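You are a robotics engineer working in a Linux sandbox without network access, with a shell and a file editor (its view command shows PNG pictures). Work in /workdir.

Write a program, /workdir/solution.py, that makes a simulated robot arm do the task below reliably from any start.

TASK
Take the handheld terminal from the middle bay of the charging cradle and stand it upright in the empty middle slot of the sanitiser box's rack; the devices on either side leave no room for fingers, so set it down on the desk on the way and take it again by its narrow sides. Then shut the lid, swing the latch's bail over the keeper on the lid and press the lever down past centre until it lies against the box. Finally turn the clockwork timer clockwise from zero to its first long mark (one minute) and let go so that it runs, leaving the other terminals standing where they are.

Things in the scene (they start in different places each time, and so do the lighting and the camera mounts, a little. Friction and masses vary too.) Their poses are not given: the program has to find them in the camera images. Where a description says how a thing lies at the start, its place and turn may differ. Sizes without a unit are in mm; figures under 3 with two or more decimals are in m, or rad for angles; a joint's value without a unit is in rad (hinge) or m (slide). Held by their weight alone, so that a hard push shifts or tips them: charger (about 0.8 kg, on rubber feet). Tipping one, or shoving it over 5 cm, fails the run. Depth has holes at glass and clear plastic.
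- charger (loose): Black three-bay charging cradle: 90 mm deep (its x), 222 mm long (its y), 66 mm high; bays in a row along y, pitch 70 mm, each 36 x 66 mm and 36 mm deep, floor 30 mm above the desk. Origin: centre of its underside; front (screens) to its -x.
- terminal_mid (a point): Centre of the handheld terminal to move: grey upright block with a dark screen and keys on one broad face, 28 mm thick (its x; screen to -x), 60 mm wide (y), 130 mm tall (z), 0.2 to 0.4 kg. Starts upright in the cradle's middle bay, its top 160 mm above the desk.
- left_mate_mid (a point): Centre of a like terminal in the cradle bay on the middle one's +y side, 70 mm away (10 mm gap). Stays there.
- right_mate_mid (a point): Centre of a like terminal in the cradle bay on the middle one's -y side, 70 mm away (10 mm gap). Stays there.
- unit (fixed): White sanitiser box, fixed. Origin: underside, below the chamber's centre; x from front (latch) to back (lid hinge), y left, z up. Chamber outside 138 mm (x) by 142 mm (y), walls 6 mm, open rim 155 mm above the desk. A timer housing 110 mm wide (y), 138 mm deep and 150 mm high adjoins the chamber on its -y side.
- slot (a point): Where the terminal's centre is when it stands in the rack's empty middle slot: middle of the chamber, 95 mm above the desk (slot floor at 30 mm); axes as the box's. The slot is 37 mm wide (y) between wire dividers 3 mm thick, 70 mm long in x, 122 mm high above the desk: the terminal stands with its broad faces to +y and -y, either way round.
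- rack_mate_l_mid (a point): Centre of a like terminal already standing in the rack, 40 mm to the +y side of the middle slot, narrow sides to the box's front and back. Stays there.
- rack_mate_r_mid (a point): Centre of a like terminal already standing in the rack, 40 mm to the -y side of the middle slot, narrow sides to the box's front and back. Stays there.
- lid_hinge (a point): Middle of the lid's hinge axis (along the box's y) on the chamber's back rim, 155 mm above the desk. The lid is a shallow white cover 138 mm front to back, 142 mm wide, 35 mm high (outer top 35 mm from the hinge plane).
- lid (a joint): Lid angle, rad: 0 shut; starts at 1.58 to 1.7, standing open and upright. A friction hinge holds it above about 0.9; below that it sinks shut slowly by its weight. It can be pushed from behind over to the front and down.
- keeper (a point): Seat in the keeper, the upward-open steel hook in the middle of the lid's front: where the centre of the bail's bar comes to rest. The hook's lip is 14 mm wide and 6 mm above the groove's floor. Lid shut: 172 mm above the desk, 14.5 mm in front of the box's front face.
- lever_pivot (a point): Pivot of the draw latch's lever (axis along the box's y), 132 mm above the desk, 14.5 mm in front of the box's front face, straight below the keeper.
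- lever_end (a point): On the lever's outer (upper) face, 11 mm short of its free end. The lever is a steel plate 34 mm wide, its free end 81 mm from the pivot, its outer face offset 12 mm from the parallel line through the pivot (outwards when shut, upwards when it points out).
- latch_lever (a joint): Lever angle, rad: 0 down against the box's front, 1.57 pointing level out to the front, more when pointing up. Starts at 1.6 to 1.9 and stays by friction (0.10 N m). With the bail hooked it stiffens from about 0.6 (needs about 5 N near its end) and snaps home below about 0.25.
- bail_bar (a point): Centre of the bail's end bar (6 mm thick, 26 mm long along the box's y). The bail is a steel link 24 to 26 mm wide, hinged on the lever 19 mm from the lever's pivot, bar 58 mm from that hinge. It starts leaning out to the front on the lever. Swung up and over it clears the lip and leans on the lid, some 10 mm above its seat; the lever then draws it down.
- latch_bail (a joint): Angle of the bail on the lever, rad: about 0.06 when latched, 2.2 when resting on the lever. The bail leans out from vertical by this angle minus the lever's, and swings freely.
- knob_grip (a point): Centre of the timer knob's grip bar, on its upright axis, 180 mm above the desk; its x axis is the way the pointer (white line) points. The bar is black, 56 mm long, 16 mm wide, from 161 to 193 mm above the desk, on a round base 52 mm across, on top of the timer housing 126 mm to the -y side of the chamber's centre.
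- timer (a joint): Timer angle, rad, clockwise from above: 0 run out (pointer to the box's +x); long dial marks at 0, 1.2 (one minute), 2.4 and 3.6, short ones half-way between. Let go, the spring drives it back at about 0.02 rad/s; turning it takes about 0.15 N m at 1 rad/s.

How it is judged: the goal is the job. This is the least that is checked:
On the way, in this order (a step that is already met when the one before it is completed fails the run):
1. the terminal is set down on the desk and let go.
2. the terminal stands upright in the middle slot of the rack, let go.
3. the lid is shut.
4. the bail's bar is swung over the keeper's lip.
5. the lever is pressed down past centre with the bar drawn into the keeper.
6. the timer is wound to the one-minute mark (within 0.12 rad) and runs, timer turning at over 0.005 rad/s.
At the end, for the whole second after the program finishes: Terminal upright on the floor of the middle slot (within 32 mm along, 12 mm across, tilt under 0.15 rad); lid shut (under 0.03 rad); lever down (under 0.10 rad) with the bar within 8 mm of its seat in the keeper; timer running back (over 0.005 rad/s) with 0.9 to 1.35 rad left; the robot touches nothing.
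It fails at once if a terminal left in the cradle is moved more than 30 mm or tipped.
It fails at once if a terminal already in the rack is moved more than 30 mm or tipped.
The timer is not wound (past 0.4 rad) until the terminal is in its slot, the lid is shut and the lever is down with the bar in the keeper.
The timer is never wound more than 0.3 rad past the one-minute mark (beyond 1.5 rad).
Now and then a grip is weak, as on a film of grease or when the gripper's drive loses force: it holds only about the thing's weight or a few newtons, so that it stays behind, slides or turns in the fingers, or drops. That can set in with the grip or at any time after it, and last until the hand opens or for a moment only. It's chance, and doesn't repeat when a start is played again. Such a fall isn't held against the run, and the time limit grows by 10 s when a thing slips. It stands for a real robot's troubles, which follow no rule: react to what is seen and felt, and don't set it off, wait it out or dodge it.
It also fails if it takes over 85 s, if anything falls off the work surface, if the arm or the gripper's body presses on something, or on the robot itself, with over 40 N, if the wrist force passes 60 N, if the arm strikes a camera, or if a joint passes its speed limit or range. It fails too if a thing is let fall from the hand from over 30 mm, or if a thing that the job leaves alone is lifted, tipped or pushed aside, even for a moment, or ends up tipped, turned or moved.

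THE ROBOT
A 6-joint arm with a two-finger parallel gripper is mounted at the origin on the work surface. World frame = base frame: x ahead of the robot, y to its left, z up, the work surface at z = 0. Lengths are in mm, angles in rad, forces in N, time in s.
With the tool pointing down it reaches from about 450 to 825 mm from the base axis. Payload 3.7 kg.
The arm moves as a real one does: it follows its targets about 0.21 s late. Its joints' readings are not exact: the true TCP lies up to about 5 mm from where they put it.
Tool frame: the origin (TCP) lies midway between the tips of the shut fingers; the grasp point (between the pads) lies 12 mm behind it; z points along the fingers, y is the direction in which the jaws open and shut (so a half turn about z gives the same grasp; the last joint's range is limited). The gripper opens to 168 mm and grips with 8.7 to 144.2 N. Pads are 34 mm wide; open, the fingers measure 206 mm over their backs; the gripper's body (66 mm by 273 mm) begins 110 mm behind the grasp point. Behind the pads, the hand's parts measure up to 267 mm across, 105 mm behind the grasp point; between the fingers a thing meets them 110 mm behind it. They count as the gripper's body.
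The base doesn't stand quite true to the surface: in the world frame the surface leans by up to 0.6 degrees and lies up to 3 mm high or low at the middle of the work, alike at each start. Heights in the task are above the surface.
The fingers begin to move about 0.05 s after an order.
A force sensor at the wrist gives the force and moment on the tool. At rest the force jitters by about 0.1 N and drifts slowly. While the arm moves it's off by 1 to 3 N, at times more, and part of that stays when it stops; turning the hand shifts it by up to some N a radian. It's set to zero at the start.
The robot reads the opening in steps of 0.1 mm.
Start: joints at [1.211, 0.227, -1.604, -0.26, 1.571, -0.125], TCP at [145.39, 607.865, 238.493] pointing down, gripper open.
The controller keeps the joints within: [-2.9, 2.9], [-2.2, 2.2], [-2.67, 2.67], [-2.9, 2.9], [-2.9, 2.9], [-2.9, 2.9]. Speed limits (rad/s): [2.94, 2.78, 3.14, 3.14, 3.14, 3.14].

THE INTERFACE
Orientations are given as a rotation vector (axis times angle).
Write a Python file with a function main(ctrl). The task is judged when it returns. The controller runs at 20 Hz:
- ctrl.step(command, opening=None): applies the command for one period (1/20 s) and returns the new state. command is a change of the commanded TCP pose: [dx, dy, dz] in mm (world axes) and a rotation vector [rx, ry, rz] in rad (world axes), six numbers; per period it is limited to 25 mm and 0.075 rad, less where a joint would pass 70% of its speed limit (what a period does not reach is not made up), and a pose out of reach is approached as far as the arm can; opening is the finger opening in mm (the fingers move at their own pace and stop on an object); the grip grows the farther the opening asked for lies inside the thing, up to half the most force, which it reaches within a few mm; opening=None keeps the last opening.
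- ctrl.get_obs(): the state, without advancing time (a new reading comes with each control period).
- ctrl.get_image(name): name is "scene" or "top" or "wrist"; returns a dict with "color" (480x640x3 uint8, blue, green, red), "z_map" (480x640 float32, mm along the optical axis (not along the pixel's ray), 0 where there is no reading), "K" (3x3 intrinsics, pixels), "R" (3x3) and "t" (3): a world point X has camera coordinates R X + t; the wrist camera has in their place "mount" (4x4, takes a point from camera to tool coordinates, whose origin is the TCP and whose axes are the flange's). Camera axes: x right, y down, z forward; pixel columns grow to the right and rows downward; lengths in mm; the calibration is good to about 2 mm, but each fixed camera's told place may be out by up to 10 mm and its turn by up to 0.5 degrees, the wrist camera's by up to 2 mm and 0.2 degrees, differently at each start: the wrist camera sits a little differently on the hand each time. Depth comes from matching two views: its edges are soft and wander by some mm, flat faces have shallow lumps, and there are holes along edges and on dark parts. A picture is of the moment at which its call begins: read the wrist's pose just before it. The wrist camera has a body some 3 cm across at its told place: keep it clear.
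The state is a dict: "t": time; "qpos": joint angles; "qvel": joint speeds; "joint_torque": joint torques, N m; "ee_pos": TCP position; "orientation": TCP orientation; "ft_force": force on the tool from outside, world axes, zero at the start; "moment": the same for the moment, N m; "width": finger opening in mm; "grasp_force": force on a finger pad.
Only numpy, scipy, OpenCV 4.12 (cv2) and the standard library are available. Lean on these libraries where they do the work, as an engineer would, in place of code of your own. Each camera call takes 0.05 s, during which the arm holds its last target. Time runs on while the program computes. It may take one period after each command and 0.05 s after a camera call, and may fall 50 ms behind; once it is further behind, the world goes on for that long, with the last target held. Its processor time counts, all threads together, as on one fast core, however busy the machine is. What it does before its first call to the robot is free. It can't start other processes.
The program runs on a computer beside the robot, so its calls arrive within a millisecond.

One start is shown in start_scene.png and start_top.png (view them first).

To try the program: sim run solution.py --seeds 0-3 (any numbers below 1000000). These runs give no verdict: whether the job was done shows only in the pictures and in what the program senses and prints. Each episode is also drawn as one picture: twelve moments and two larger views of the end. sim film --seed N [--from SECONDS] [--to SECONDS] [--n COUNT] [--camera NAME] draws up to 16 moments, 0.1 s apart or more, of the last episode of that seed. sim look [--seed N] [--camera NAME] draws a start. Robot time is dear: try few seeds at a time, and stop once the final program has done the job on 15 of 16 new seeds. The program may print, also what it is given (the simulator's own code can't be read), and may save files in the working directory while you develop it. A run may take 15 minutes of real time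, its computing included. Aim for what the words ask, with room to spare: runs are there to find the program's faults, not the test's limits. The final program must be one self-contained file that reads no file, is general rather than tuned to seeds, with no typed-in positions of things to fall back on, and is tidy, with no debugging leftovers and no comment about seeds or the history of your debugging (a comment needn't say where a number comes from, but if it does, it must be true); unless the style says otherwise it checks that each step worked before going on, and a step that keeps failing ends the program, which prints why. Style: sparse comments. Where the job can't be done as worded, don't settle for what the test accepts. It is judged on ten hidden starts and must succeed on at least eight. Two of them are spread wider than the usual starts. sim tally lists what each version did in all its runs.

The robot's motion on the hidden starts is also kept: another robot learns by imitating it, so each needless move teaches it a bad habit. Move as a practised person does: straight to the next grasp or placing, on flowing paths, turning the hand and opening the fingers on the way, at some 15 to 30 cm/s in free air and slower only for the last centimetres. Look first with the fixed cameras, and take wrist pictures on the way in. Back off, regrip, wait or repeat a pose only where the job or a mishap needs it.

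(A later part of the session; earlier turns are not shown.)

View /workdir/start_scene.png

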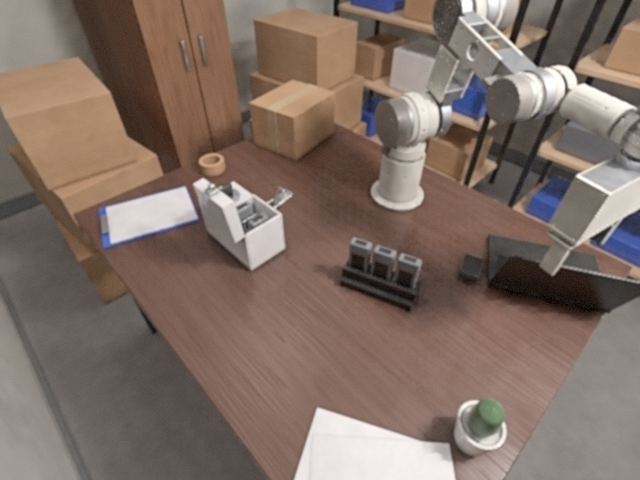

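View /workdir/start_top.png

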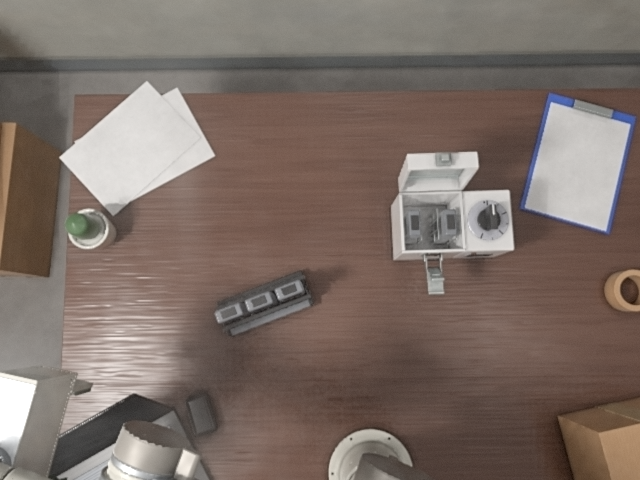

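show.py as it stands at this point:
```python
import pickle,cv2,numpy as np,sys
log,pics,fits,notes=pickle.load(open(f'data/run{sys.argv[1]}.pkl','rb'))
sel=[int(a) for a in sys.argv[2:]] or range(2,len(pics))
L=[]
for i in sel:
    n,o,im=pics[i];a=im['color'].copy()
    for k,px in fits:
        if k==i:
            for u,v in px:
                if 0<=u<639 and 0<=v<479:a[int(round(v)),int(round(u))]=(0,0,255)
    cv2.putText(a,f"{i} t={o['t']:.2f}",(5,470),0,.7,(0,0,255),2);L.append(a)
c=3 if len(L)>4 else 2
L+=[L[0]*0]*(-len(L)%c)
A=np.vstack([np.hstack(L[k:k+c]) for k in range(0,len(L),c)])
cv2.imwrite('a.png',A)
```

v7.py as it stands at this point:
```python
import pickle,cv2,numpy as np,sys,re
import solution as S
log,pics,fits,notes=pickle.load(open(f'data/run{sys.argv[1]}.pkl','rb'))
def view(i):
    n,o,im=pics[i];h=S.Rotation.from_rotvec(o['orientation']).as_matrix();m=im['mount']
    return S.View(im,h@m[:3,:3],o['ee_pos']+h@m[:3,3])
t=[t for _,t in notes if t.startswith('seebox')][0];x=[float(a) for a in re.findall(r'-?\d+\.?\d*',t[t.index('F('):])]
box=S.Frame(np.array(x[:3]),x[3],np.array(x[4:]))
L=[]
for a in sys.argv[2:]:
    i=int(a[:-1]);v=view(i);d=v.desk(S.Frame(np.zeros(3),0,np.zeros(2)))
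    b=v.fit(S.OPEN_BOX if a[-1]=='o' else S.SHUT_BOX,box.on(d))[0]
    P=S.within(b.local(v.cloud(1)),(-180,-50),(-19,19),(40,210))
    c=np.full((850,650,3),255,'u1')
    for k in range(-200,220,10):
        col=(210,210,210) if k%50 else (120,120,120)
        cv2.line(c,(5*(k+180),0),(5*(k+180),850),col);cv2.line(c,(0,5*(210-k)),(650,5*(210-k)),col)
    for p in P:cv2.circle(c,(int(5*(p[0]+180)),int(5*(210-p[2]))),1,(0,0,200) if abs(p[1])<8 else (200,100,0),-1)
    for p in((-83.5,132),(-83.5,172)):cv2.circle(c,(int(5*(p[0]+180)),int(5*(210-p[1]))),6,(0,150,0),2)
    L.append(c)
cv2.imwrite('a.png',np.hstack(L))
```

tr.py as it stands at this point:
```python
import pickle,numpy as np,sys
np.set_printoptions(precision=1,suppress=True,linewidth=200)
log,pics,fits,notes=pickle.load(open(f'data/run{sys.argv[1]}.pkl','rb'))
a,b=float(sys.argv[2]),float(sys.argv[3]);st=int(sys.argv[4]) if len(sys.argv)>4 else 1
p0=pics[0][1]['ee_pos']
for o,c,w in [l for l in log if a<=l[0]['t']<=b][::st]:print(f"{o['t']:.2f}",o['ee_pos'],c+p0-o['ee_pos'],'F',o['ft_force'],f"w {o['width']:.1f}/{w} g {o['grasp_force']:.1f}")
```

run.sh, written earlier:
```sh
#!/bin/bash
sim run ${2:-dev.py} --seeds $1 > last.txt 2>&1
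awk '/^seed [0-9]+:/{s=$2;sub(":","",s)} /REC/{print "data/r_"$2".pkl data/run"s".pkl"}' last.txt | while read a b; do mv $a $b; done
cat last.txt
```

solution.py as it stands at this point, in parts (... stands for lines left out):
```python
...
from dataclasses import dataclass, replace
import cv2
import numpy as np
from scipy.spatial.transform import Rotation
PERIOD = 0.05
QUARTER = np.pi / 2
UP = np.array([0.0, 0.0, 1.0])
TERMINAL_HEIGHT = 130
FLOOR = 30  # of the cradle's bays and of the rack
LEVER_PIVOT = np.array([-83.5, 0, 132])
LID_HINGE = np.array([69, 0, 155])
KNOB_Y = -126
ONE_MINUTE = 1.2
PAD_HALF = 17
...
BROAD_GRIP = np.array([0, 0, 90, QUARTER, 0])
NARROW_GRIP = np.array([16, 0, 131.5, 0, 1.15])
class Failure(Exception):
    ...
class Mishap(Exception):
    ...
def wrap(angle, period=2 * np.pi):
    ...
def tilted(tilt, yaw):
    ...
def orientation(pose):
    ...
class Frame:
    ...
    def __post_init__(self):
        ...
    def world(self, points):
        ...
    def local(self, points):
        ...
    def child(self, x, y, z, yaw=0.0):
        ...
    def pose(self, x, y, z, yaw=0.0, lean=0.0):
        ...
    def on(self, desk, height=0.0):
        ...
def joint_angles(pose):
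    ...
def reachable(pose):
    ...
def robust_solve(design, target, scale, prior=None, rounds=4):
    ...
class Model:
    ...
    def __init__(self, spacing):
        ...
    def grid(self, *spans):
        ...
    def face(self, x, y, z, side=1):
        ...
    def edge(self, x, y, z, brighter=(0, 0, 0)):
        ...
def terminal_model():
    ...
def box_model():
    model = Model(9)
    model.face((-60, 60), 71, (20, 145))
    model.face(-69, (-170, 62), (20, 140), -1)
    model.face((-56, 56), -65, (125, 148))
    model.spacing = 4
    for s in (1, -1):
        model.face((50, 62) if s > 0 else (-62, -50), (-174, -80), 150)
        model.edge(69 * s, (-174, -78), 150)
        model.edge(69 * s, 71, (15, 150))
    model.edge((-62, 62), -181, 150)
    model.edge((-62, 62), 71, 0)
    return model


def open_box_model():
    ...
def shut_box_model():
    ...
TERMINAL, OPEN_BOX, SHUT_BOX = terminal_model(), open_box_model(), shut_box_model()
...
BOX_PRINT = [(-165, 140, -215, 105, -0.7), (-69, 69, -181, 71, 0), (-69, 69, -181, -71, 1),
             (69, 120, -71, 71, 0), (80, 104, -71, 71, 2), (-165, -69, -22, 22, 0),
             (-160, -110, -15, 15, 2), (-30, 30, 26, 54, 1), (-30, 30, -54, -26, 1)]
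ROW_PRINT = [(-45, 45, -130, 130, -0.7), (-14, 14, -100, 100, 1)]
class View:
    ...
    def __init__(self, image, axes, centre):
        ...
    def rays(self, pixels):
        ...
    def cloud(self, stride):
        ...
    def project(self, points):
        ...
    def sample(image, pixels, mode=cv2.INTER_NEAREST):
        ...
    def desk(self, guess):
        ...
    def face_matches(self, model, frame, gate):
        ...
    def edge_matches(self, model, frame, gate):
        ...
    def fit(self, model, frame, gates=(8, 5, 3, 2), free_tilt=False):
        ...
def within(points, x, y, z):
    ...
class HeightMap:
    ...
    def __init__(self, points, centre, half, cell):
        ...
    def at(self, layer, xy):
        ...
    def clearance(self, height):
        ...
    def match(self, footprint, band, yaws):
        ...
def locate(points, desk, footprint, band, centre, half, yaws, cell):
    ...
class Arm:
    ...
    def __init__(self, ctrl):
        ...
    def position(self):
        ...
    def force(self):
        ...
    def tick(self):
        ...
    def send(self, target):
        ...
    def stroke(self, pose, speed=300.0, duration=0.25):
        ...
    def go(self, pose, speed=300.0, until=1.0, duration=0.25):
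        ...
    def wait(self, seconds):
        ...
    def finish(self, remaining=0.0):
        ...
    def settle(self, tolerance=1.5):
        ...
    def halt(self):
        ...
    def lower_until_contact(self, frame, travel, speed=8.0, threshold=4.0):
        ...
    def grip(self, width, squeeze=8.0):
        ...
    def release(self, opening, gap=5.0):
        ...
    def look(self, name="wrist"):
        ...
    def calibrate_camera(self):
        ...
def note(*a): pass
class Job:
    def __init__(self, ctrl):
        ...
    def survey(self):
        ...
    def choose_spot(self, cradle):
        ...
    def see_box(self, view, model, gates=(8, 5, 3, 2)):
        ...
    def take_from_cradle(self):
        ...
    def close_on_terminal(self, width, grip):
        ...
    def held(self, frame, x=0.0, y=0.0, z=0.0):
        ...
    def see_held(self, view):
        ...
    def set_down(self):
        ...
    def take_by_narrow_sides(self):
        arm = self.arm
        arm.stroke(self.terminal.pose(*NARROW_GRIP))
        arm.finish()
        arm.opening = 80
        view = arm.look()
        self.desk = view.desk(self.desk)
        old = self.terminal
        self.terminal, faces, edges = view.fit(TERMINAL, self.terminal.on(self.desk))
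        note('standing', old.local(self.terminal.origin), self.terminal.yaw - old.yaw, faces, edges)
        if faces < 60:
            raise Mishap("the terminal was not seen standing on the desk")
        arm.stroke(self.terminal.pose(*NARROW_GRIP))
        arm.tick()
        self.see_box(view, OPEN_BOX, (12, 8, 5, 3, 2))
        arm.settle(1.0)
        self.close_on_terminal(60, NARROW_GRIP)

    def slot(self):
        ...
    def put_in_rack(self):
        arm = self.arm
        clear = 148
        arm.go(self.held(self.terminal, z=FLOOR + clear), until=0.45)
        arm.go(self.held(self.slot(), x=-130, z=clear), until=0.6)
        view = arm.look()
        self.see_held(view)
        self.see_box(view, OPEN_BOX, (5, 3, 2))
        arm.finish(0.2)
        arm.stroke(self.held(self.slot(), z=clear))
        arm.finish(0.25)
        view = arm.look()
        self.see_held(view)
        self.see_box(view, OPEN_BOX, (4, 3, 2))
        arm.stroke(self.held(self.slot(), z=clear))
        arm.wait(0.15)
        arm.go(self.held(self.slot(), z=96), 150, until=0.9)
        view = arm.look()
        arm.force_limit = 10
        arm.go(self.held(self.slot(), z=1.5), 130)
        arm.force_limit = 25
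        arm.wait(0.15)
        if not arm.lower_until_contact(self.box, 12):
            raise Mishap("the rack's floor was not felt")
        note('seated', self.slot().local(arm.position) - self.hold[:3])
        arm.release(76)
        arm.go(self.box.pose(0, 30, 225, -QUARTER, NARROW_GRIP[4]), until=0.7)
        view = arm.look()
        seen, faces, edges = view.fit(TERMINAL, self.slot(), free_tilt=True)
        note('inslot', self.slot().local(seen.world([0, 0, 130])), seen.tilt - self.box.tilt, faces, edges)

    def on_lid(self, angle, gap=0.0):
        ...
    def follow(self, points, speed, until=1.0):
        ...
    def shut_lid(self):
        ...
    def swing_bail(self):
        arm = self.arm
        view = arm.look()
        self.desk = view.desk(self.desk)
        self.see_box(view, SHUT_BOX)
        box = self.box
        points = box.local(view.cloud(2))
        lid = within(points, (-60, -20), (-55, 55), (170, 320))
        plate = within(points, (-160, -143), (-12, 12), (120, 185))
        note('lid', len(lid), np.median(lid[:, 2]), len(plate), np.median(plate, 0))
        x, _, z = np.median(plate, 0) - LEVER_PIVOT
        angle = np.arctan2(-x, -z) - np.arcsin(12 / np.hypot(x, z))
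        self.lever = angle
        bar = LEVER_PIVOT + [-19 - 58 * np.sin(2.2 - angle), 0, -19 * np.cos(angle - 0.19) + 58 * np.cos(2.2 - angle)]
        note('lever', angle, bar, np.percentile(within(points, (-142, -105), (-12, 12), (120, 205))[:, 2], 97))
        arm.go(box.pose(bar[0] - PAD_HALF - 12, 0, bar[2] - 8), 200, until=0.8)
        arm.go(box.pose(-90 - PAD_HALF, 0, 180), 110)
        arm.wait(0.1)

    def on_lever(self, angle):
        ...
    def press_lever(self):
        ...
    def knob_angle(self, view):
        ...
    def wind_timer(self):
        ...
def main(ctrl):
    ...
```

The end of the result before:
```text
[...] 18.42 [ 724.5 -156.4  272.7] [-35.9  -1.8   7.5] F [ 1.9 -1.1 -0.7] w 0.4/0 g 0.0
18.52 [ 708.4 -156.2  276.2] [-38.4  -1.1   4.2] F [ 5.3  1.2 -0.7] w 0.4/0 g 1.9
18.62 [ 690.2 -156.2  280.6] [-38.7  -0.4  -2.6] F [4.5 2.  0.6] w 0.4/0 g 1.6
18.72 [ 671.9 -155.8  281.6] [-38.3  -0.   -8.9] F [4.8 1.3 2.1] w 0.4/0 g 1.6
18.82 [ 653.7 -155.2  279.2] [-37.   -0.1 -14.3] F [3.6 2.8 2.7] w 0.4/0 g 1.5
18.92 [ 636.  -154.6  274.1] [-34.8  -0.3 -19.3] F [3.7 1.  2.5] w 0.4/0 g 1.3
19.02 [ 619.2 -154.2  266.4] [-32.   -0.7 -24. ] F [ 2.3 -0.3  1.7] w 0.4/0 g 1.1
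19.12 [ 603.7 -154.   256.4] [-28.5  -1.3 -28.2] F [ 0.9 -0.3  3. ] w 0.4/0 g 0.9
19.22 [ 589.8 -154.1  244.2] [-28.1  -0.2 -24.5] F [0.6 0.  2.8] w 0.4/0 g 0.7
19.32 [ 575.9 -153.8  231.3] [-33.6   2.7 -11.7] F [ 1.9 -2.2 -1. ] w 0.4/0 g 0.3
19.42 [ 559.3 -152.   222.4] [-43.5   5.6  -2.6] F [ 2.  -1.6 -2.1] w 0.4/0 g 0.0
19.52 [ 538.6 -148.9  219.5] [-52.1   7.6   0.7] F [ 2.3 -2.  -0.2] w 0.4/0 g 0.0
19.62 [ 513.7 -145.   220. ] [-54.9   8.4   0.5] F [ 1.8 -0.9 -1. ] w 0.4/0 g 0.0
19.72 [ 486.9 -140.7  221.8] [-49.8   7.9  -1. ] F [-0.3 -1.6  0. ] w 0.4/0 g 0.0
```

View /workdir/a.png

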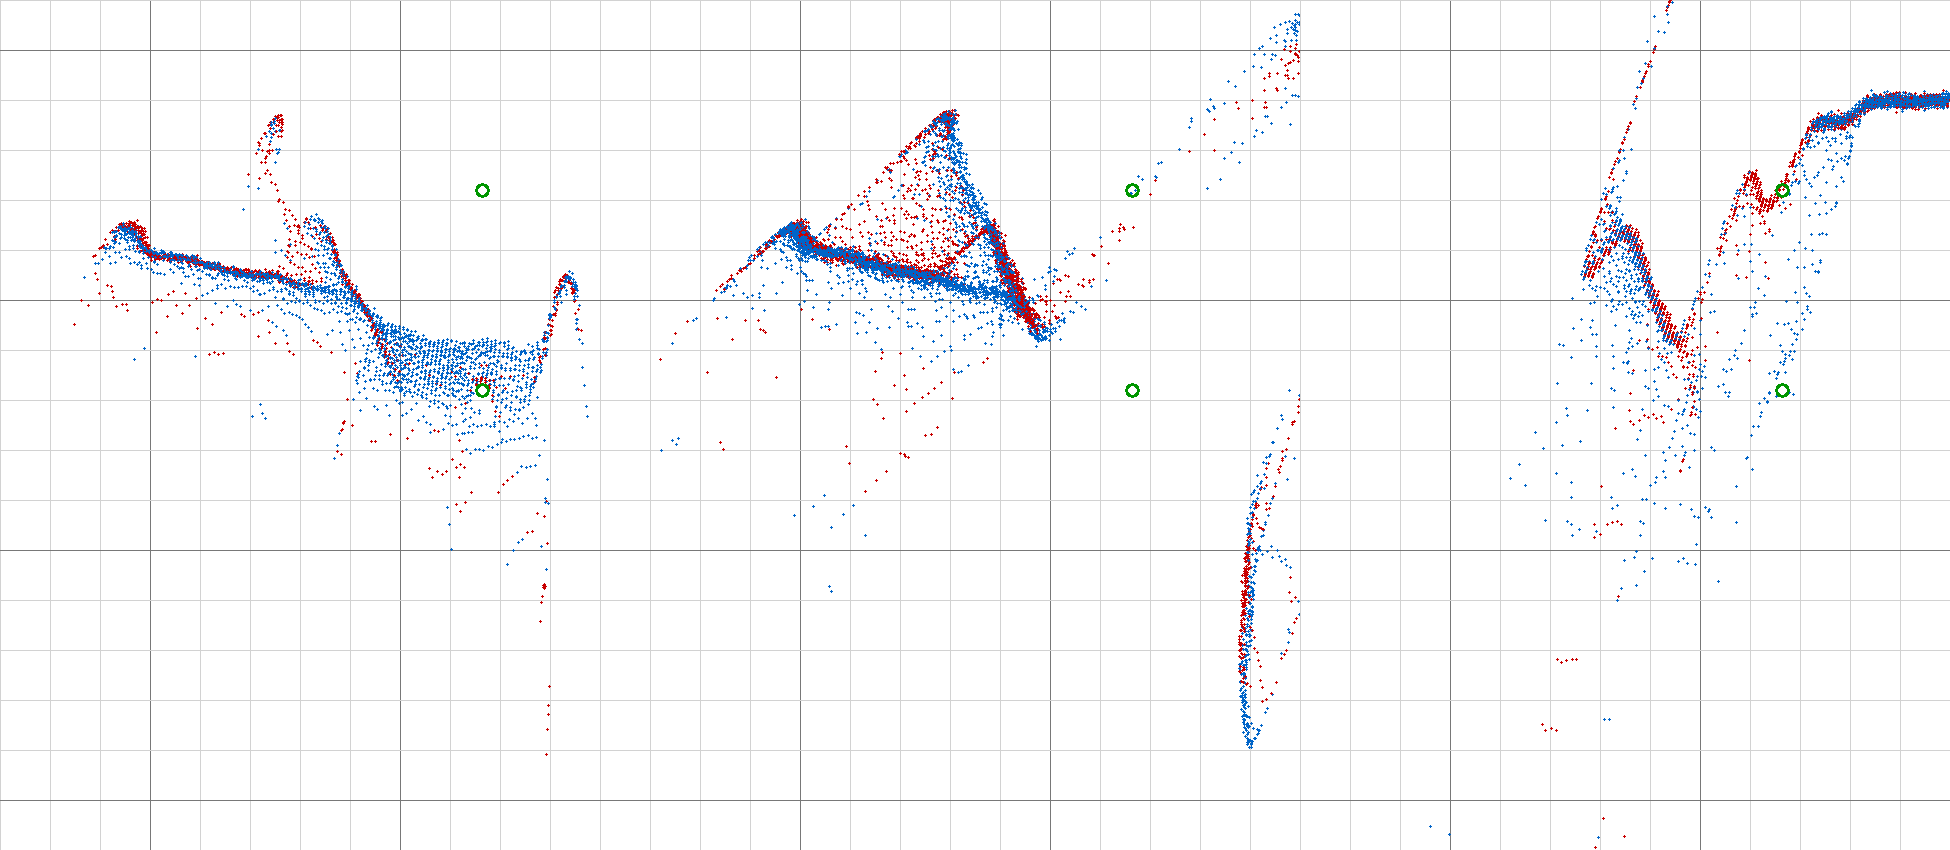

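```bash
cd /workdir; python3 - <<'E'
s=open('solution.py').read()
s=s.replace('''        plate = within(points, (-160, -143), (-12, 12), (120, 185))
        note('lid', len(lid), np.median(lid[:, 2]), len(plate), np.median(plate, 0))
        x, _, z = np.median(plate, 0) - LEVER_PIVOT
        angle = np.arctan2(-x, -z) - np.arcsin(12 / np.hypot(x, z))
        self.lever = angle
''','''        angle = self.lever
''')
s=s.replace('''        arm.settle(1.0)
''','''        plate = within(self.box.local(view.cloud(2)), (-150, -135), (-12, 12), (135, 175))
        x, _, z = np.median(plate, 0) - LEVER_PIVOT
        self.lever = np.arctan2(-x, -z) - np.arcsin(12 / np.hypot(x, z))
        note('plate', len(plate), self.lever)
        arm.settle(1.0)
''')
s=s.replace("    model.edge((-62, 62), 71, 0)\n","").replace("        self.see_box(view, OPEN_BOX, (4, 3, 2))\n","")
s=s.replace("bar[2] - 8), 200, until=0.8)","bar[2] - 8), 200, until=0.8)")
open('solution.py','w').write(s)
E
./run.sh 1; python3 show.py 1 5 9 10 11 12 13 14
```

View /workdir/a.png

```text
seed 1: ran (28.76 s, 0.11 s of it while the program computed)
  peaks (forces smoothed over 0.04 s; joint_speed as a share of its limit): {'wrist_N': 13.14, 'joint_speed': 0.65}
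  printed:
    0.00 == survey
    0.00 box F([575.  -83.   -7.3],0.192,[ 0.012 -0.005]) 0.908
    0.00 row F([552.  324.   -2.5],0.675,[ 0.012 -0.005]) 0.667 F([572.5 -81.8  -8.6],0.185,[ 0.012 -0.005])
    0.00 spot F([492. 124.   0.],-0.786,[0. 0.]) [ 0.379  1.429 -0.714]
    0.00 == take_from_cradle
    2.71 cradle 0.698 [  0.172 -14.916 -26.791] [ 0.045 -2.692 31.187] -0.014 176 38
    4.31 hold [ 0.404  0.142 90.921  1.571  0.   ] 27.740 72.066
    4.31 == set_down
    4.76 inhand [  0.001  -0.319 130.342] [ 0.012 -0.001] 0.003 182 38
    6.31 inhand [ -0.002  -0.1   130.339] [-0.007 -0.008] 0.001 178 38
    7.61 down [0.394 0.734 0.509]
    7.91 == take_by_narrow_sides
    10.06 standing [-1.189  2.222 -0.838] 0.010 263 38
    10.16 seebox [ 1.97   0.757 -1.722] -0.026 426 123 F([585.2 -94.5  -1.7],0.159,[ 0.015 -0.013])
    10.16 plate 68 1.869
    10.76 hold [ 16.036  -0.12  131.542   0.      1.15 ] 59.276 72.096
    10.76 == put_in_rack
    11.56 inhand [  0.491   0.084 129.72 ] [0.031 0.011] 0.002 239 38
    11.56 seebox [-1.398  0.628 -0.29 ] 0.011 341 122 F([583.7 -94.1  -2. ],0.170,[ 0.015 -0.013])
    12.16 inhand [  0.368   0.101 129.714] [0.029 0.002] 0.003 243 38
    14.31 seated [-0.064  0.486  2.74 ]
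    14.81 inslot [ -1.164   0.764 132.476] [ 0.002 -0.011] 207 38
    14.81 == shut_lid
    18.71 == swing_bail
    18.71 seebox [ 0.963 -2.792  3.47 ] -0.000 258 99 F([585.1 -96.8   1.4],0.170,[ 0.006 -0.01 ])
    18.71 lever 1.869 [-121.366    0.     188.892] 184.939
    19.71 == press_lever
    20.16 bail 280 130
    22.91 latched 163 122
    22.91 == wind_timer
    23.56 seebox [0.816 0.562 0.121] -0.002 362 141 F([585.8 -96.1   1.6],0.167,[ 0.006 -0.01 ])
    23.56 knob 461 1.515 -125.449 192.858 -0.002
    24.96 gripknob True 15.768 72.086 [ 0.669 -4.083  0.898]
    27.41 knob 374 0.510 -129.422 193.018 1.183
    REC f72212 27.4083
seed 1 drawn, picture: /workdir/pics/film_12_1.png
1 run
```

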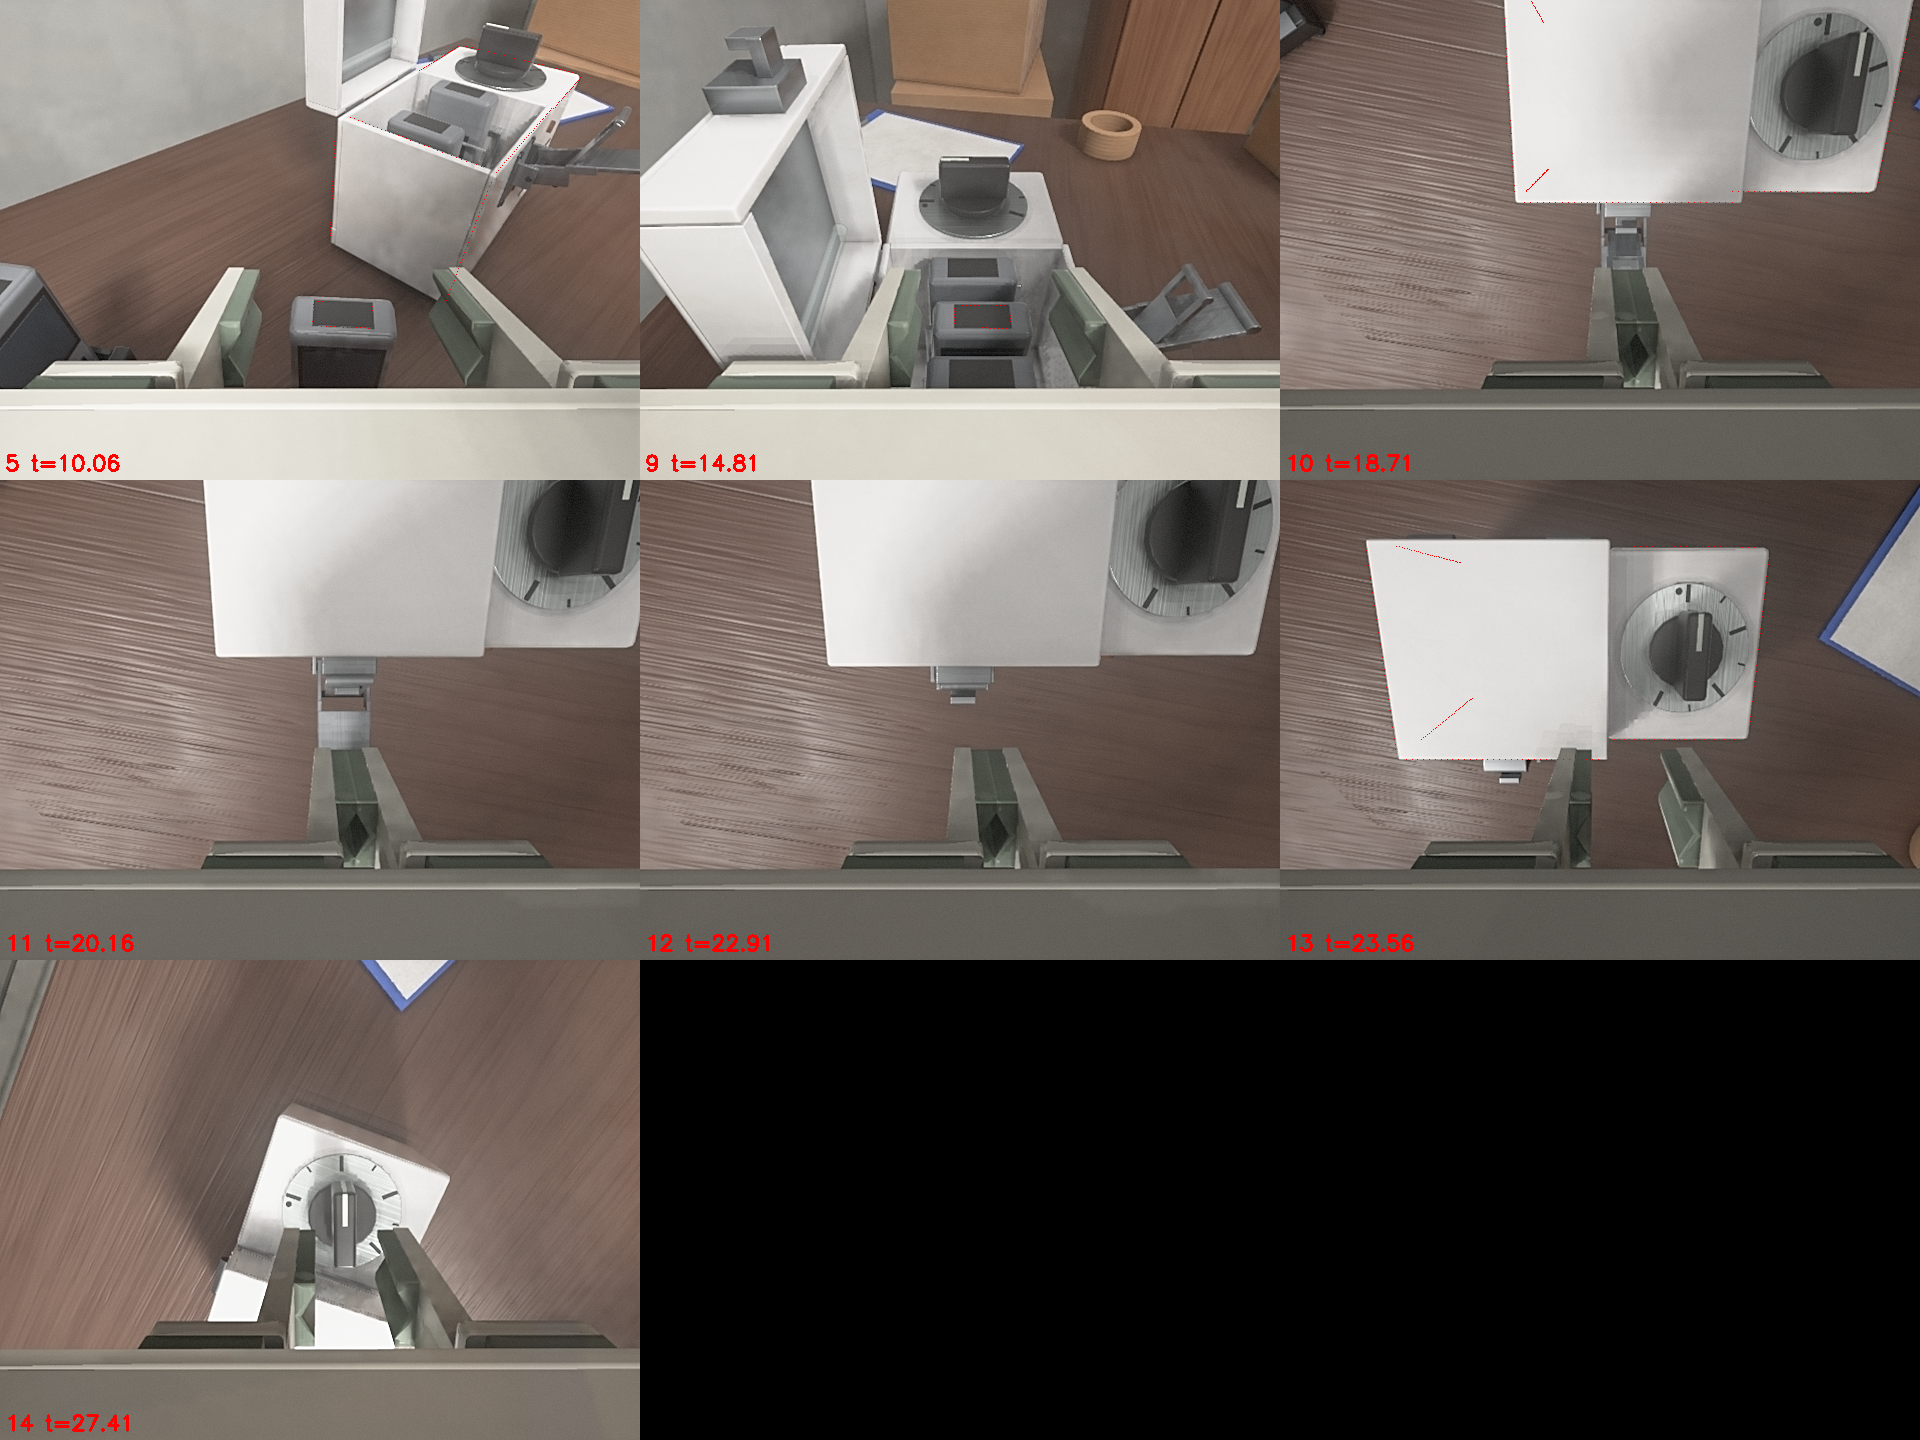

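```bash
cd /workdir; cat > v8.py <<'E'
import pickle,cv2,numpy as np,sys,re
import solution as S
np.set_printoptions(precision=4,suppress=True,linewidth=200)
for seed in (0,1):
  log,pics,fits,notes=pickle.load(open(f'data/run{seed}.pkl','rb'))
  def view(i):
    n,o,im=pics[i];h=S.Rotation.from_rotvec(o['orientation']).as_matrix();m=im['mount']
    return S.View(im,h@m[:3,:3],o['ee_pos']+h@m[:3,3])
  t=[t for _,t in notes if t.startswith('seebox')][1];x=[float(a) for a in re.findall(r'-?\d+\.?\d*',t[t.index('F('):])]
  box=S.Frame(np.array(x[:3]),x[3],np.array(x[4:]))
  L=[]
  for i in (2,4,5,6,7,9,10):
    v=view(i);d=v.desk(S.Frame(np.zeros(3),0,np.zeros(2)));d2=v.desk(d)
    b=v.fit(S.OPEN_BOX,box.on(d2),free_tilt=True)
    print(seed,i,d.tilt,d2.tilt,box.on(d2).origin,'box',b[0].origin,round(b[0].yaw,3),b[0].tilt,b[1:])
    if i in(5,6):
        z=pics[i][2]['z_map'];vv,uu=np.indices(z.shape);h=d2.local(v.centre+v.rays(np.c_[uu.ravel(),vv.ravel()])*z.reshape(-1,1))[:,2].reshape(z.shape)
        L.append(cv2.applyColorMap(np.clip(h*12+128,0,255).astype('u1'),cv2.COLORMAP_TURBO))
cv2.imwrite('b.png',np.hstack(L))
E
python3 v8.py; python3 v7.py 1 10s 11s 12s; python3 tr.py 1 18.7 27.5 2
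```

View /workdir/a.png

View /workdir/b.png

```text
0 2 [ 0.0084 -0.0083] [ 0.0084 -0.0083] [ 588.4913 -162.9089    2.953 ] box [ 588.4913 -162.9089    2.953 ] -0.201 [ 0.0084 -0.0083] (np.int64(0), np.int64(0))
0 4 [ 0.0102 -0.01  ] [ 0.0102 -0.01  ] [ 588.4967 -162.9034    2.2292] box [ 586.1437 -163.6035    2.0122] -0.205 [ 0.008  -0.0013] (np.int64(194), np.int64(64))
0 5 [ 0.0088 -0.0173] [ 0.0089 -0.0173] [ 588.5036 -162.8981    1.6907] box [ 587.0557 -161.9713    0.626 ] -0.202 [ 0.0087 -0.0111] (np.int64(473), np.int64(190))
0 6 [ 0.0067 -0.0177] [ 0.0067 -0.0177] [ 588.4854 -162.9056    2.7243] box [ 587.5085 -162.3834    1.8486] -0.202 [ 0.0062 -0.011 ] (np.int64(319), np.int64(140))
0 7 [ 0.0045 -0.0185] [ 0.0045 -0.0186] [ 588.487  -162.9032    2.5984] box [ 590.6479 -160.2493    2.4547] -0.203 [ 0.015  -0.0178] (np.int64(219), np.int64(53))
0 9 [ 0.0056 -0.0195] [ 0.0058 -0.0196] [ 588.4905 -162.9028    2.3862] box [ 587.0042 -161.4391    1.585 ] -0.204 [ 0.0092 -0.0172] (np.int64(276), np.int64(35))
0 10 [ 0.0086 -0.0112] [ 0.0086 -0.0112] [ 588.4801 -162.9152    3.6737] box [ 590.0651 -162.6648    3.1759] -0.205 [ 0.0063 -0.0143] (np.int64(147), np.int64(43))
1 2 [ 0.0087 -0.0105] [ 0.0087 -0.0105] [583.6875 -94.1105  -0.8009] box [583.6875 -94.1105  -0.8009] 0.17 [ 0.0087 -0.0105] (np.int64(0), np.int64(0))
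1 4 [ 0.0078 -0.0099] [ 0.0078 -0.0099] [583.6829 -94.1135  -0.2757] box [582.8397 -98.4128  -0.8447] 0.193 [-0.0167 -0.0204] (np.int64(13), np.int64(10))
1 5 [ 0.0147 -0.0134] [ 0.0147 -0.0134] [583.7127 -94.0861  -2.9468] box [584.828  -94.1028  -2.4358] 0.171 [ 0.0145 -0.014 ] (np.int64(445), np.int64(166))
1 6 [ 0.014  -0.0141] [ 0.0141 -0.0141] [583.7099 -94.0901  -2.7054] box [584.9871 -93.5853  -2.6042] 0.169 [ 0.0144 -0.0128] (np.int64(342), np.int64(123))
1 7 [ 0.0118 -0.0161] [ 0.0119 -0.016 ] [583.6992 -94.1006  -1.9526] box [586.5185 -95.3078  -1.8569] 0.172 [ 0.0071 -0.0181] (np.int64(315), np.int64(65))
1 9 [ 0.009  -0.0183] [ 0.009  -0.0183] [583.6812 -94.1093  -0.9725] box [587.0346 -95.0696  -0.3421] 0.176 [ 0.0111 -0.0169] (np.int64(302), np.int64(61))
1 10 [ 0.0065 -0.0104] [ 0.0065 -0.0104] [583.6774 -94.1141   0.1642] box [584.6206 -94.7762   0.4243] 0.167 [ 0.0037 -0.0105] (np.int64(150), np.int64(43))
18.71 [ 466.  -115.6  219.1] [-43.5  -8.6  -1.8] F [-1.6 -1.7  0.1] w 0.4/0 g 0.0
18.86 [ 436.4 -122.7  221.2] [-12.5  -1.8 -16.5] F [-3.3 -0.1  1.5] w 0.4/0 g 0.0
18.96 [ 428.9 -125.1  218.6] [  1.4   1.3 -28. ] F [-3.2 -0.5  2.2] w 0.4/0 g 0.0
19.06 [ 429.  -125.2  207.3] [  6.5   2.1 -26.1] F [-2.1 -0.5  0.3] w 0.4/0 g 0.0
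19.16 [ 431.3 -124.   193.2] [ 10.5   1.9 -12.6] F [-1.9 -1.1 -1.8] w 0.4/0 g 0.0
19.26 [ 435.2 -122.6  184.3] [16.2  2.1 -3.9] F [-0.8 -0.7 -1. ] w 0.4/0 g 0.0
19.36 [ 442.2 -121.4  181.6] [20.   2.8 -1.2] F [-1.5 -0.1 -1.2] w 0.4/0 g 0.0
19.46 [ 452.2 -120.2  181.9] [19.4  3.2 -1.6] F [-0.8 -0.5  0.7] w 0.4/0 g 0.1
19.56 [ 461.9 -118.4  181.3] [15.2  2.3 -1.1] F [-0.3 -0.1 -0.3] w 0.4/0 g 0.0
19.66 [ 469.8 -116.8  180.4] [ 7.9  0.8 -0.2] F [-0.9 -0.1  0.2] w 0.4/0 g 0.0
19.76 [ 474.3 -115.8  179.8] [ 1.5 -0.5  0.5] F [ 0.1 -0.1 -0.2] w 0.4/0 g 0.0
19.86 [ 475.6 -115.8  180.1] [-12.2  -2.7   1. ] F [-0.4  0.2 -1.5] w 0.4/0 g 0.0
19.96 [ 472.  -116.5  180.8] [-26.2  -5.    1.4] F [1.4 0.6 0.5] w 0.4/0 g 0.0
20.06 [ 460.1 -118.3  181.3] [-29.4  -5.7   1.9] F [-1.4  0.6 -0.2] w 0.4/0 g 0.0
20.16 [ 446.1 -121.4  183.8] [-20.6  -3.5  -0.2] F [-2.   0.4  0.7] w 0.4/0 g 0.0
20.31 [ 432.2 -125.1  187.3] [-5.8  0.3 -9.4] F [-2.3 -0.4  0.6] w 0.4/0 g 0.0
20.41 [ 429.  -125.4  184.9] [ -1.3   0.9 -14.2] F [-1.8  0.   0.4] w 0.4/0 g 0.0
20.51 [ 428.1 -125.   178.2] [ -0.8   0.4 -18.1] F [-0.4  0.3  0.8] w 0.4/0 g 0.0
20.61 [ 427.7 -124.8  169.2] [ -2.6  -0.1 -19.6] F [-1.1 -2.2  1.2] w 0.4/0 g 0.0
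20.71 [ 426.5 -124.3  158.9] [ -3.1  -0.8 -17.2] F [-1.6 -0.8  1.5] w 0.4/0 g 0.7
20.81 [ 424.7 -124.2  149.3] [ -2.   -1.  -16.4] F [-2.2 -0.9  0.6] w 0.4/0 g 0.5
20.91 [ 423.5 -124.4  140.9] [ -0.4  -0.7 -16.1] F [-2.6 -0.6  0.6] w 0.4/0 g 0.5
21.01 [ 423.1 -124.5  132.8] [  1.5  -0.3 -15.9] F [-1.7  0.9  1.3] w 0.4/0 g 0.4
21.11 [ 423.5 -124.7  124.6] [  3.7   0.4 -16. ] F [-1.   1.5  1.1] w 0.4/0 g 0.5
21.21 [ 424.9 -124.7  116.5] [  5.8   1.  -15.2] F [-1.7  0.9  0.6] w 0.4/0 g 0.5
21.31 [ 427.3 -124.2  108.6] [  7.7   1.4 -14.1] F [-1.3  0.6  1. ] w 0.4/0 g 0.5
21.41 [ 430.8 -123.6  101.1] [ 10.    1.7 -13.3] F [-0.9 -0.6  1.6] w 0.4/0 g 0.5
21.51 [ 434.4 -122.4   93.5] [ 12.3   1.6 -11. ] F [-1.6 -0.4  0.2] w 0.4/0 g 0.5
21.61 [ 439.2 -121.3   86.8] [14.1  1.6 -8.8] F [-2.1 -0.9  1.6] w 0.4/0 g 0.7
21.71 [ 445.2 -120.2   81.4] [15.8  1.9 -7.3] F [-2.  -0.3  3.3] w 0.4/0 g 1.0
21.81 [ 451.9 -119.    76.7] [15.5  1.8 -5. ] F [-1.9 -0.2  2.6] w 0.4/0 g 0.8
21.91 [ 458.5 -117.7   72.8] [10.1  0.6 -1.6] F [-1.9 -0.9  0.7] w 0.4/0 g 0.5
22.01 [ 463.5 -116.7   70.7] [ 5.1 -0.3  0.5] F [-0.6 -0.1 -0.8] w 0.4/0 g 0.3
22.11 [ 466.  -116.5   70.6] [ 2.6 -0.5  0.6] F [-1.2  0.6 -1. ] w 0.4/0 g 0.4
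22.21 [ 467.5 -116.8   71.7] [-3.2 -0.9  4.9] F [-1.2  0.2 -0.6] w 0.4/0 g 0.3
22.31 [ 466.9 -116.9   73.2] [-11.4  -2.5  14.6] F [ 0.8  0.  -1. ] w 0.4/0 g 0.0
22.41 [ 461.8 -117.3   78.7] [-13.6  -4.6  26.4] F [-0.3  0.  -2. ] w 0.4/0 g 0.0
22.51 [ 455.1 -119.1   90.3] [-7.6 -6.2 35.9] F [-1.3 -0.8 -1.1] w 0.4/0 g 0.0
22.61 [ 450.5 -121.9  107.4] [-1.4 -7.6 44.3] F [-1.3  0.  -0.8] w 0.4/0 g 0.0
22.71 [ 449.9 -125.7  129.1] [ 0.7 -8.2 49.6] F [-1.8 -1.1 -0.4] w 0.4/0 g 0.0
22.81 [ 451.1 -130.   153.7] [ 1.  -7.8 48.4] F [-0.8  0.2 -0.1] w 0.4/0 g 0.0
22.91 [ 452.8 -134.3  179.1] [ 0.2 -5.9 37.9] F [0.1 0.  0.8] w 0.4/0 g 0.0
23.06 [ 454.8 -139.3  208.6] [10.8 -8.7 11.4] F [-1.3  0.   1.8] w 3.8/40 g 0.0
23.16 [ 458.8 -142.8  218.8] [ 25.6 -16.4   1.7] F [-2.7  0.7  0.7] w 17.4/40 g 0.0
23.26 [ 470.6 -150.1  224.1] [ 37.7 -23.2  -3.2] F [-2.7  1.4  1. ] w 32.7/40 g 0.0
23.36 [ 488.  -160.6  225.2] [ 45.9 -27.9  -3.8] F [-2.9  0.   1.1] w 39.1/40 g 0.0
23.46 [ 509.9 -173.6  225.3] [ 48.5 -29.3  -3.4] F [-1.6  0.4  0.4] w 39.9/40 g 0.0
23.56 [ 533.8 -187.8  225.2] [ 44.8 -27.   -2.8] F [-1.3  0.1 -0.3] w 40.0/40 g 0.0
23.71 [ 564.7 -206.3  223.4] [ 35.9 -16.1  -3.9] F [-0.4 -1.  -1.3] w 40.0/40 g 0.0
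23.81 [ 581.6 -215.1  223.5] [ 23.   -6.5 -16. ] F [-0.1 -2.2  1.4] w 40.0/40 g 0.0
23.91 [ 594.8 -220.2  218.1] [  9.9  -1.3 -26.4] F [ 0.4 -0.9  1.8] w 40.0/40 g 0.0
24.01 [ 601.  -221.4  206.5] [  3.9  -0.  -28.5] F [0.4 0.9 0.4] w 40.0/40 g 0.0
24.11 [ 603.7 -221.9  194.1] [  1.2   0.4 -22.1] F [-0.5 -0.   0. ] w 40.0/40 g 0.0
24.21 [ 604.2 -221.7  182.9] [  0.7   0.3 -10.9] F [-0.9 -0.3 -0.6] w 40.0/40 g 0.0
24.31 [ 604.4 -221.6  176.6] [ 0.6  0.1 -4.7] F [-0.4 -0.4 -1. ] w 40.0/40 g 0.0
24.41 [ 605.  -221.6  175. ] [-0.1  0.2 -3. ] F [-0.8  0.1 -0.4] w 40.0/40 g 0.0
24.51 [ 605.4 -221.6  174.6] [-0.4  0.2 -2.6] F [-0.6  0.1 -0. ] w 40.0/40 g 0.0
24.61 [ 605.3 -221.5  174. ] [-0.4  0.1 -2.1] F [-0.7  0.1  0.1] w 40.0/40 g 0.0
24.71 [ 605.2 -221.4  173.4] [-0.3 -0.  -1.4] F [-0.8  0.3 -0.2] w 36.6/14.0 g 0.0
24.81 [ 605.1 -221.3  172.9] [-0.2 -0.1 -1. ] F [-0.6  0.1 -0. ] w 23.1/14.0 g 0.0
24.91 [ 605.1 -221.7  172.9] [-0.2  0.3 -0.9] F [ 2.2 -4.7 -4.2] w 15.8/14.0 g 72.1
25.01 [ 605.1 -221.7  172.8] [-0.2  0.3 -0.9] F [ 0.6 -4.1  0.8] w 15.8/14.0 g 72.1
25.11 [ 605.1 -221.7  172.8] [-0.2  0.3 -0.9] F [ 0.6 -4.2  1. ] w 15.8/14.0 g 72.1
25.21 [ 605.1 -221.7  172.8] [-0.2  0.3 -0.9] F [ 0.6 -4.4  0.9] w 15.8/14.0 g 72.1
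25.31 [ 605.1 -221.7  172.8] [-0.2  0.3 -0.9] F [ 0.9 -5.2  0.6] w 15.8/14.0 g 72.1
25.41 [ 605.1 -221.7  172.8] [-0.2  0.3 -0.9] F [ 1.4 -5.9  0.2] w 15.8/14.0 g 72.1
25.51 [ 605.1 -221.7  172.8] [-0.2  0.3 -0.9] F [ 1.9 -6.8 -1.4] w 15.8/14.0 g 72.1
25.61 [ 605.1 -221.8  172.8] [-0.2  0.3 -0.9] F [ 2.5 -7.7 -1.1] w 15.8/14.0 g 72.1
25.71 [ 605.1 -221.8  172.8] [-0.2  0.4 -0.9] F [ 3.2 -9.1 -2. ] w 15.8/14.0 g 72.1
25.81 [ 605.1 -221.8  172.8] [-0.2  0.4 -0.9] F [ 2.4 -8.  -2.5] w 15.8/14.0 g 72.1
25.91 [ 605.1 -221.9  172.8] [-0.1  0.5 -0.9] F [ 3.5 -8.4 -2.6] w 15.8/14.0 g 72.1
26.01 [ 605.1 -221.9  172.8] [-0.1  0.5 -0.9] F [ 2.4 -8.6 -1.7] w 15.8/14.0 g 72.1
26.11 [ 605.  -222.   172.8] [-0.1  0.6 -0.9] F [ 2.  -8.  -0.9] w 15.8/14.0 g 72.1
26.21 [ 605.  -222.   172.8] [-0.1  0.6 -0.9] F [ 1.5 -7.8 -0.8] w 15.8/14.0 g 72.1
26.31 [ 605.  -222.   172.8] [-0.1  0.6 -0.9] F [ 0.5 -7.6 -0.7] w 15.8/14.0 g 72.1
26.41 [ 605.  -222.1  172.8] [-0.   0.6 -0.9] F [-1.6 -7.6 -0.1] w 15.8/14.0 g 72.1
26.51 [ 605.  -222.1  172.8] [-0.   0.7 -0.9] F [-1.8 -6.8  0.1] w 15.8/14.0 g 72.1
26.61 [ 605.  -222.1  172.8] [-0.   0.7 -0.9] F [-2.1 -6.6  0.5] w 15.8/14.0 g 72.1
26.71 [ 605.  -222.1  172.8] [-0.   0.7 -0.9] F [-2.5 -6.8  1.1] w 15.8/36 g 72.1
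26.81 [ 605.4 -220.9  172.6] [-0.5 -0.6 -0.7] F [-1.1  1.   0.3] w 25.4/36 g 0.0
26.91 [ 605.3 -220.8  172.5] [-0.4 -0.7  6.6] F [-1.1  0.6  0.7] w 34.6/36 g 0.0
27.01 [ 603.8 -220.   172.4] [ 0.9 -1.5 23.6] F [-1.4  1.1 -2.1] w 35.8/36 g 0.0
27.11 [ 603.5 -219.9  180.5] [ 1.  -1.8 35.2] F [-1.8  0.4 -1.8] w 35.9/36 g 0.0
27.21 [ 604.4 -220.4  196.9] [-0.  -1.4 34.4] F [-0.6  1.  -0.1] w 36.1/36 g 0.0
27.31 [ 605.2 -220.8  215. ] [-0.9 -1.  20.9] F [-1.3  0.5  1.7] w 36.1/36 g 0.0
27.41 [ 605.8 -221.1  228.7] [-1.5 -0.7  7.3] F [-1.   0.9  2.5] w 36.1/36 g 0.0
```

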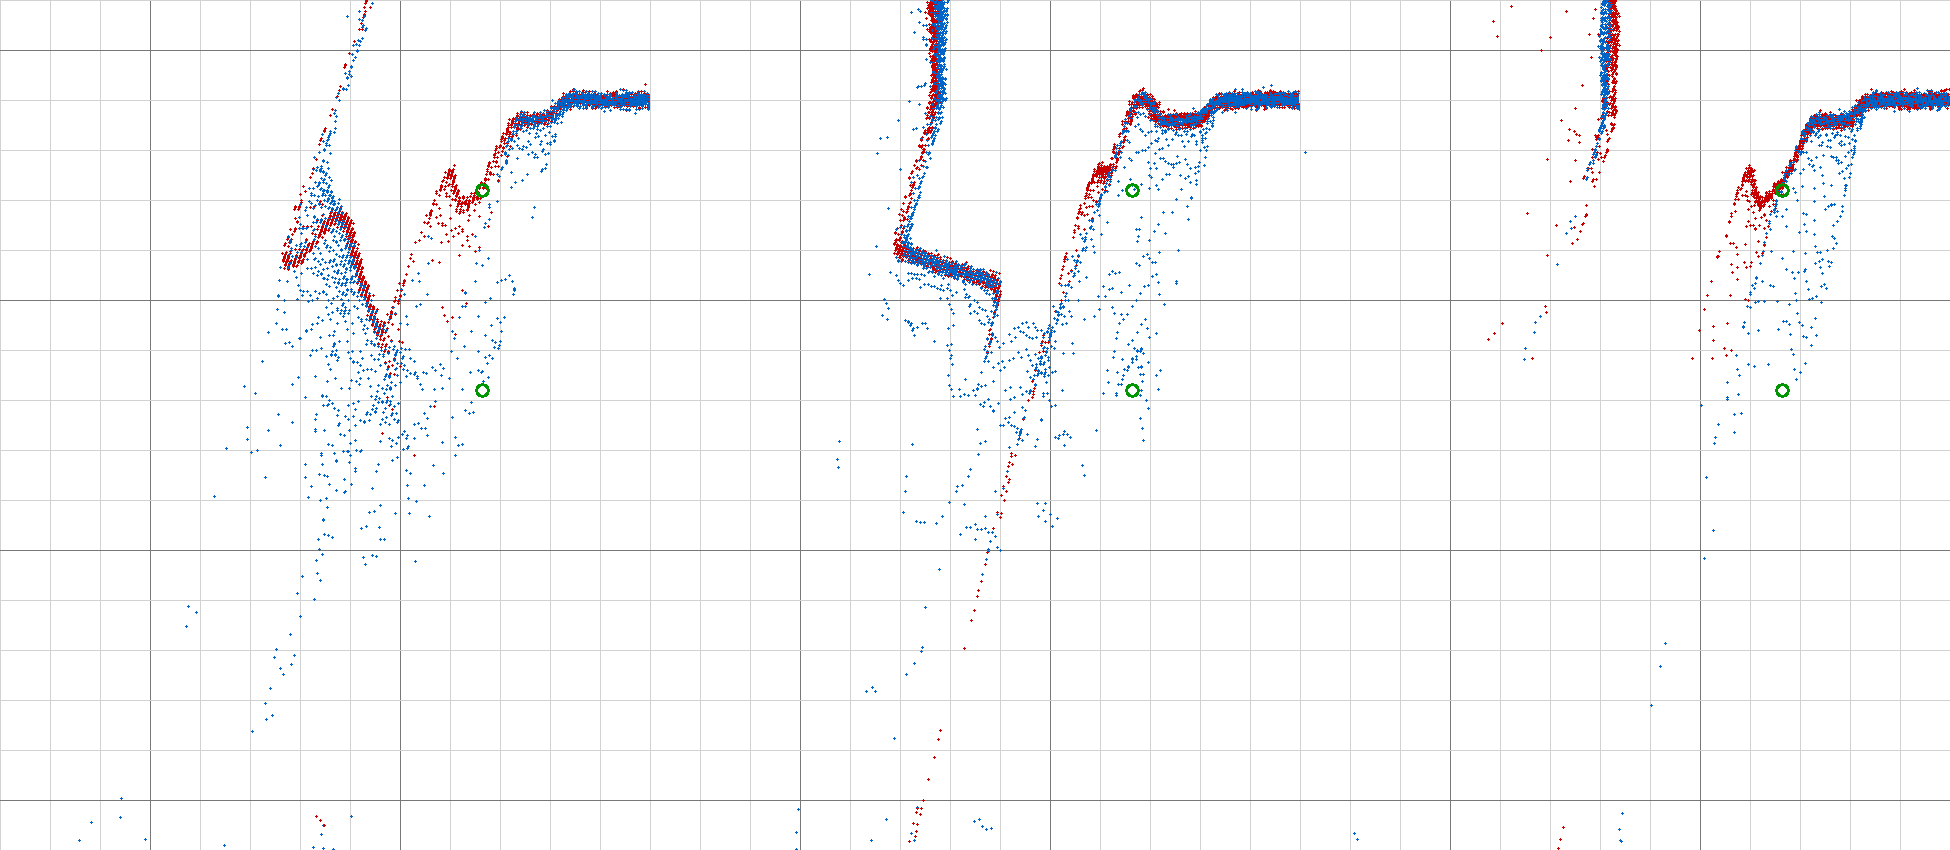

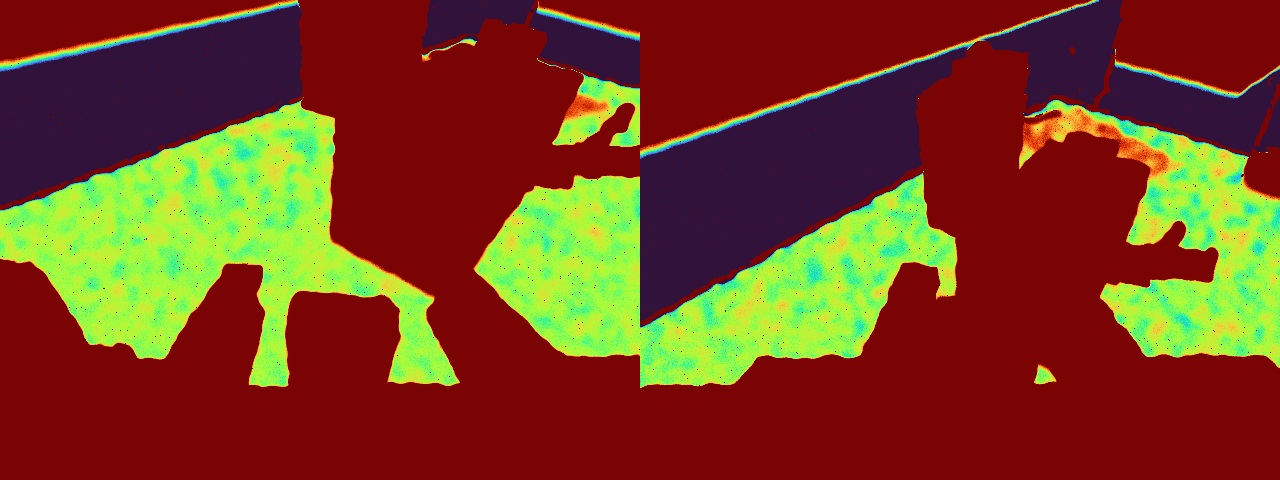

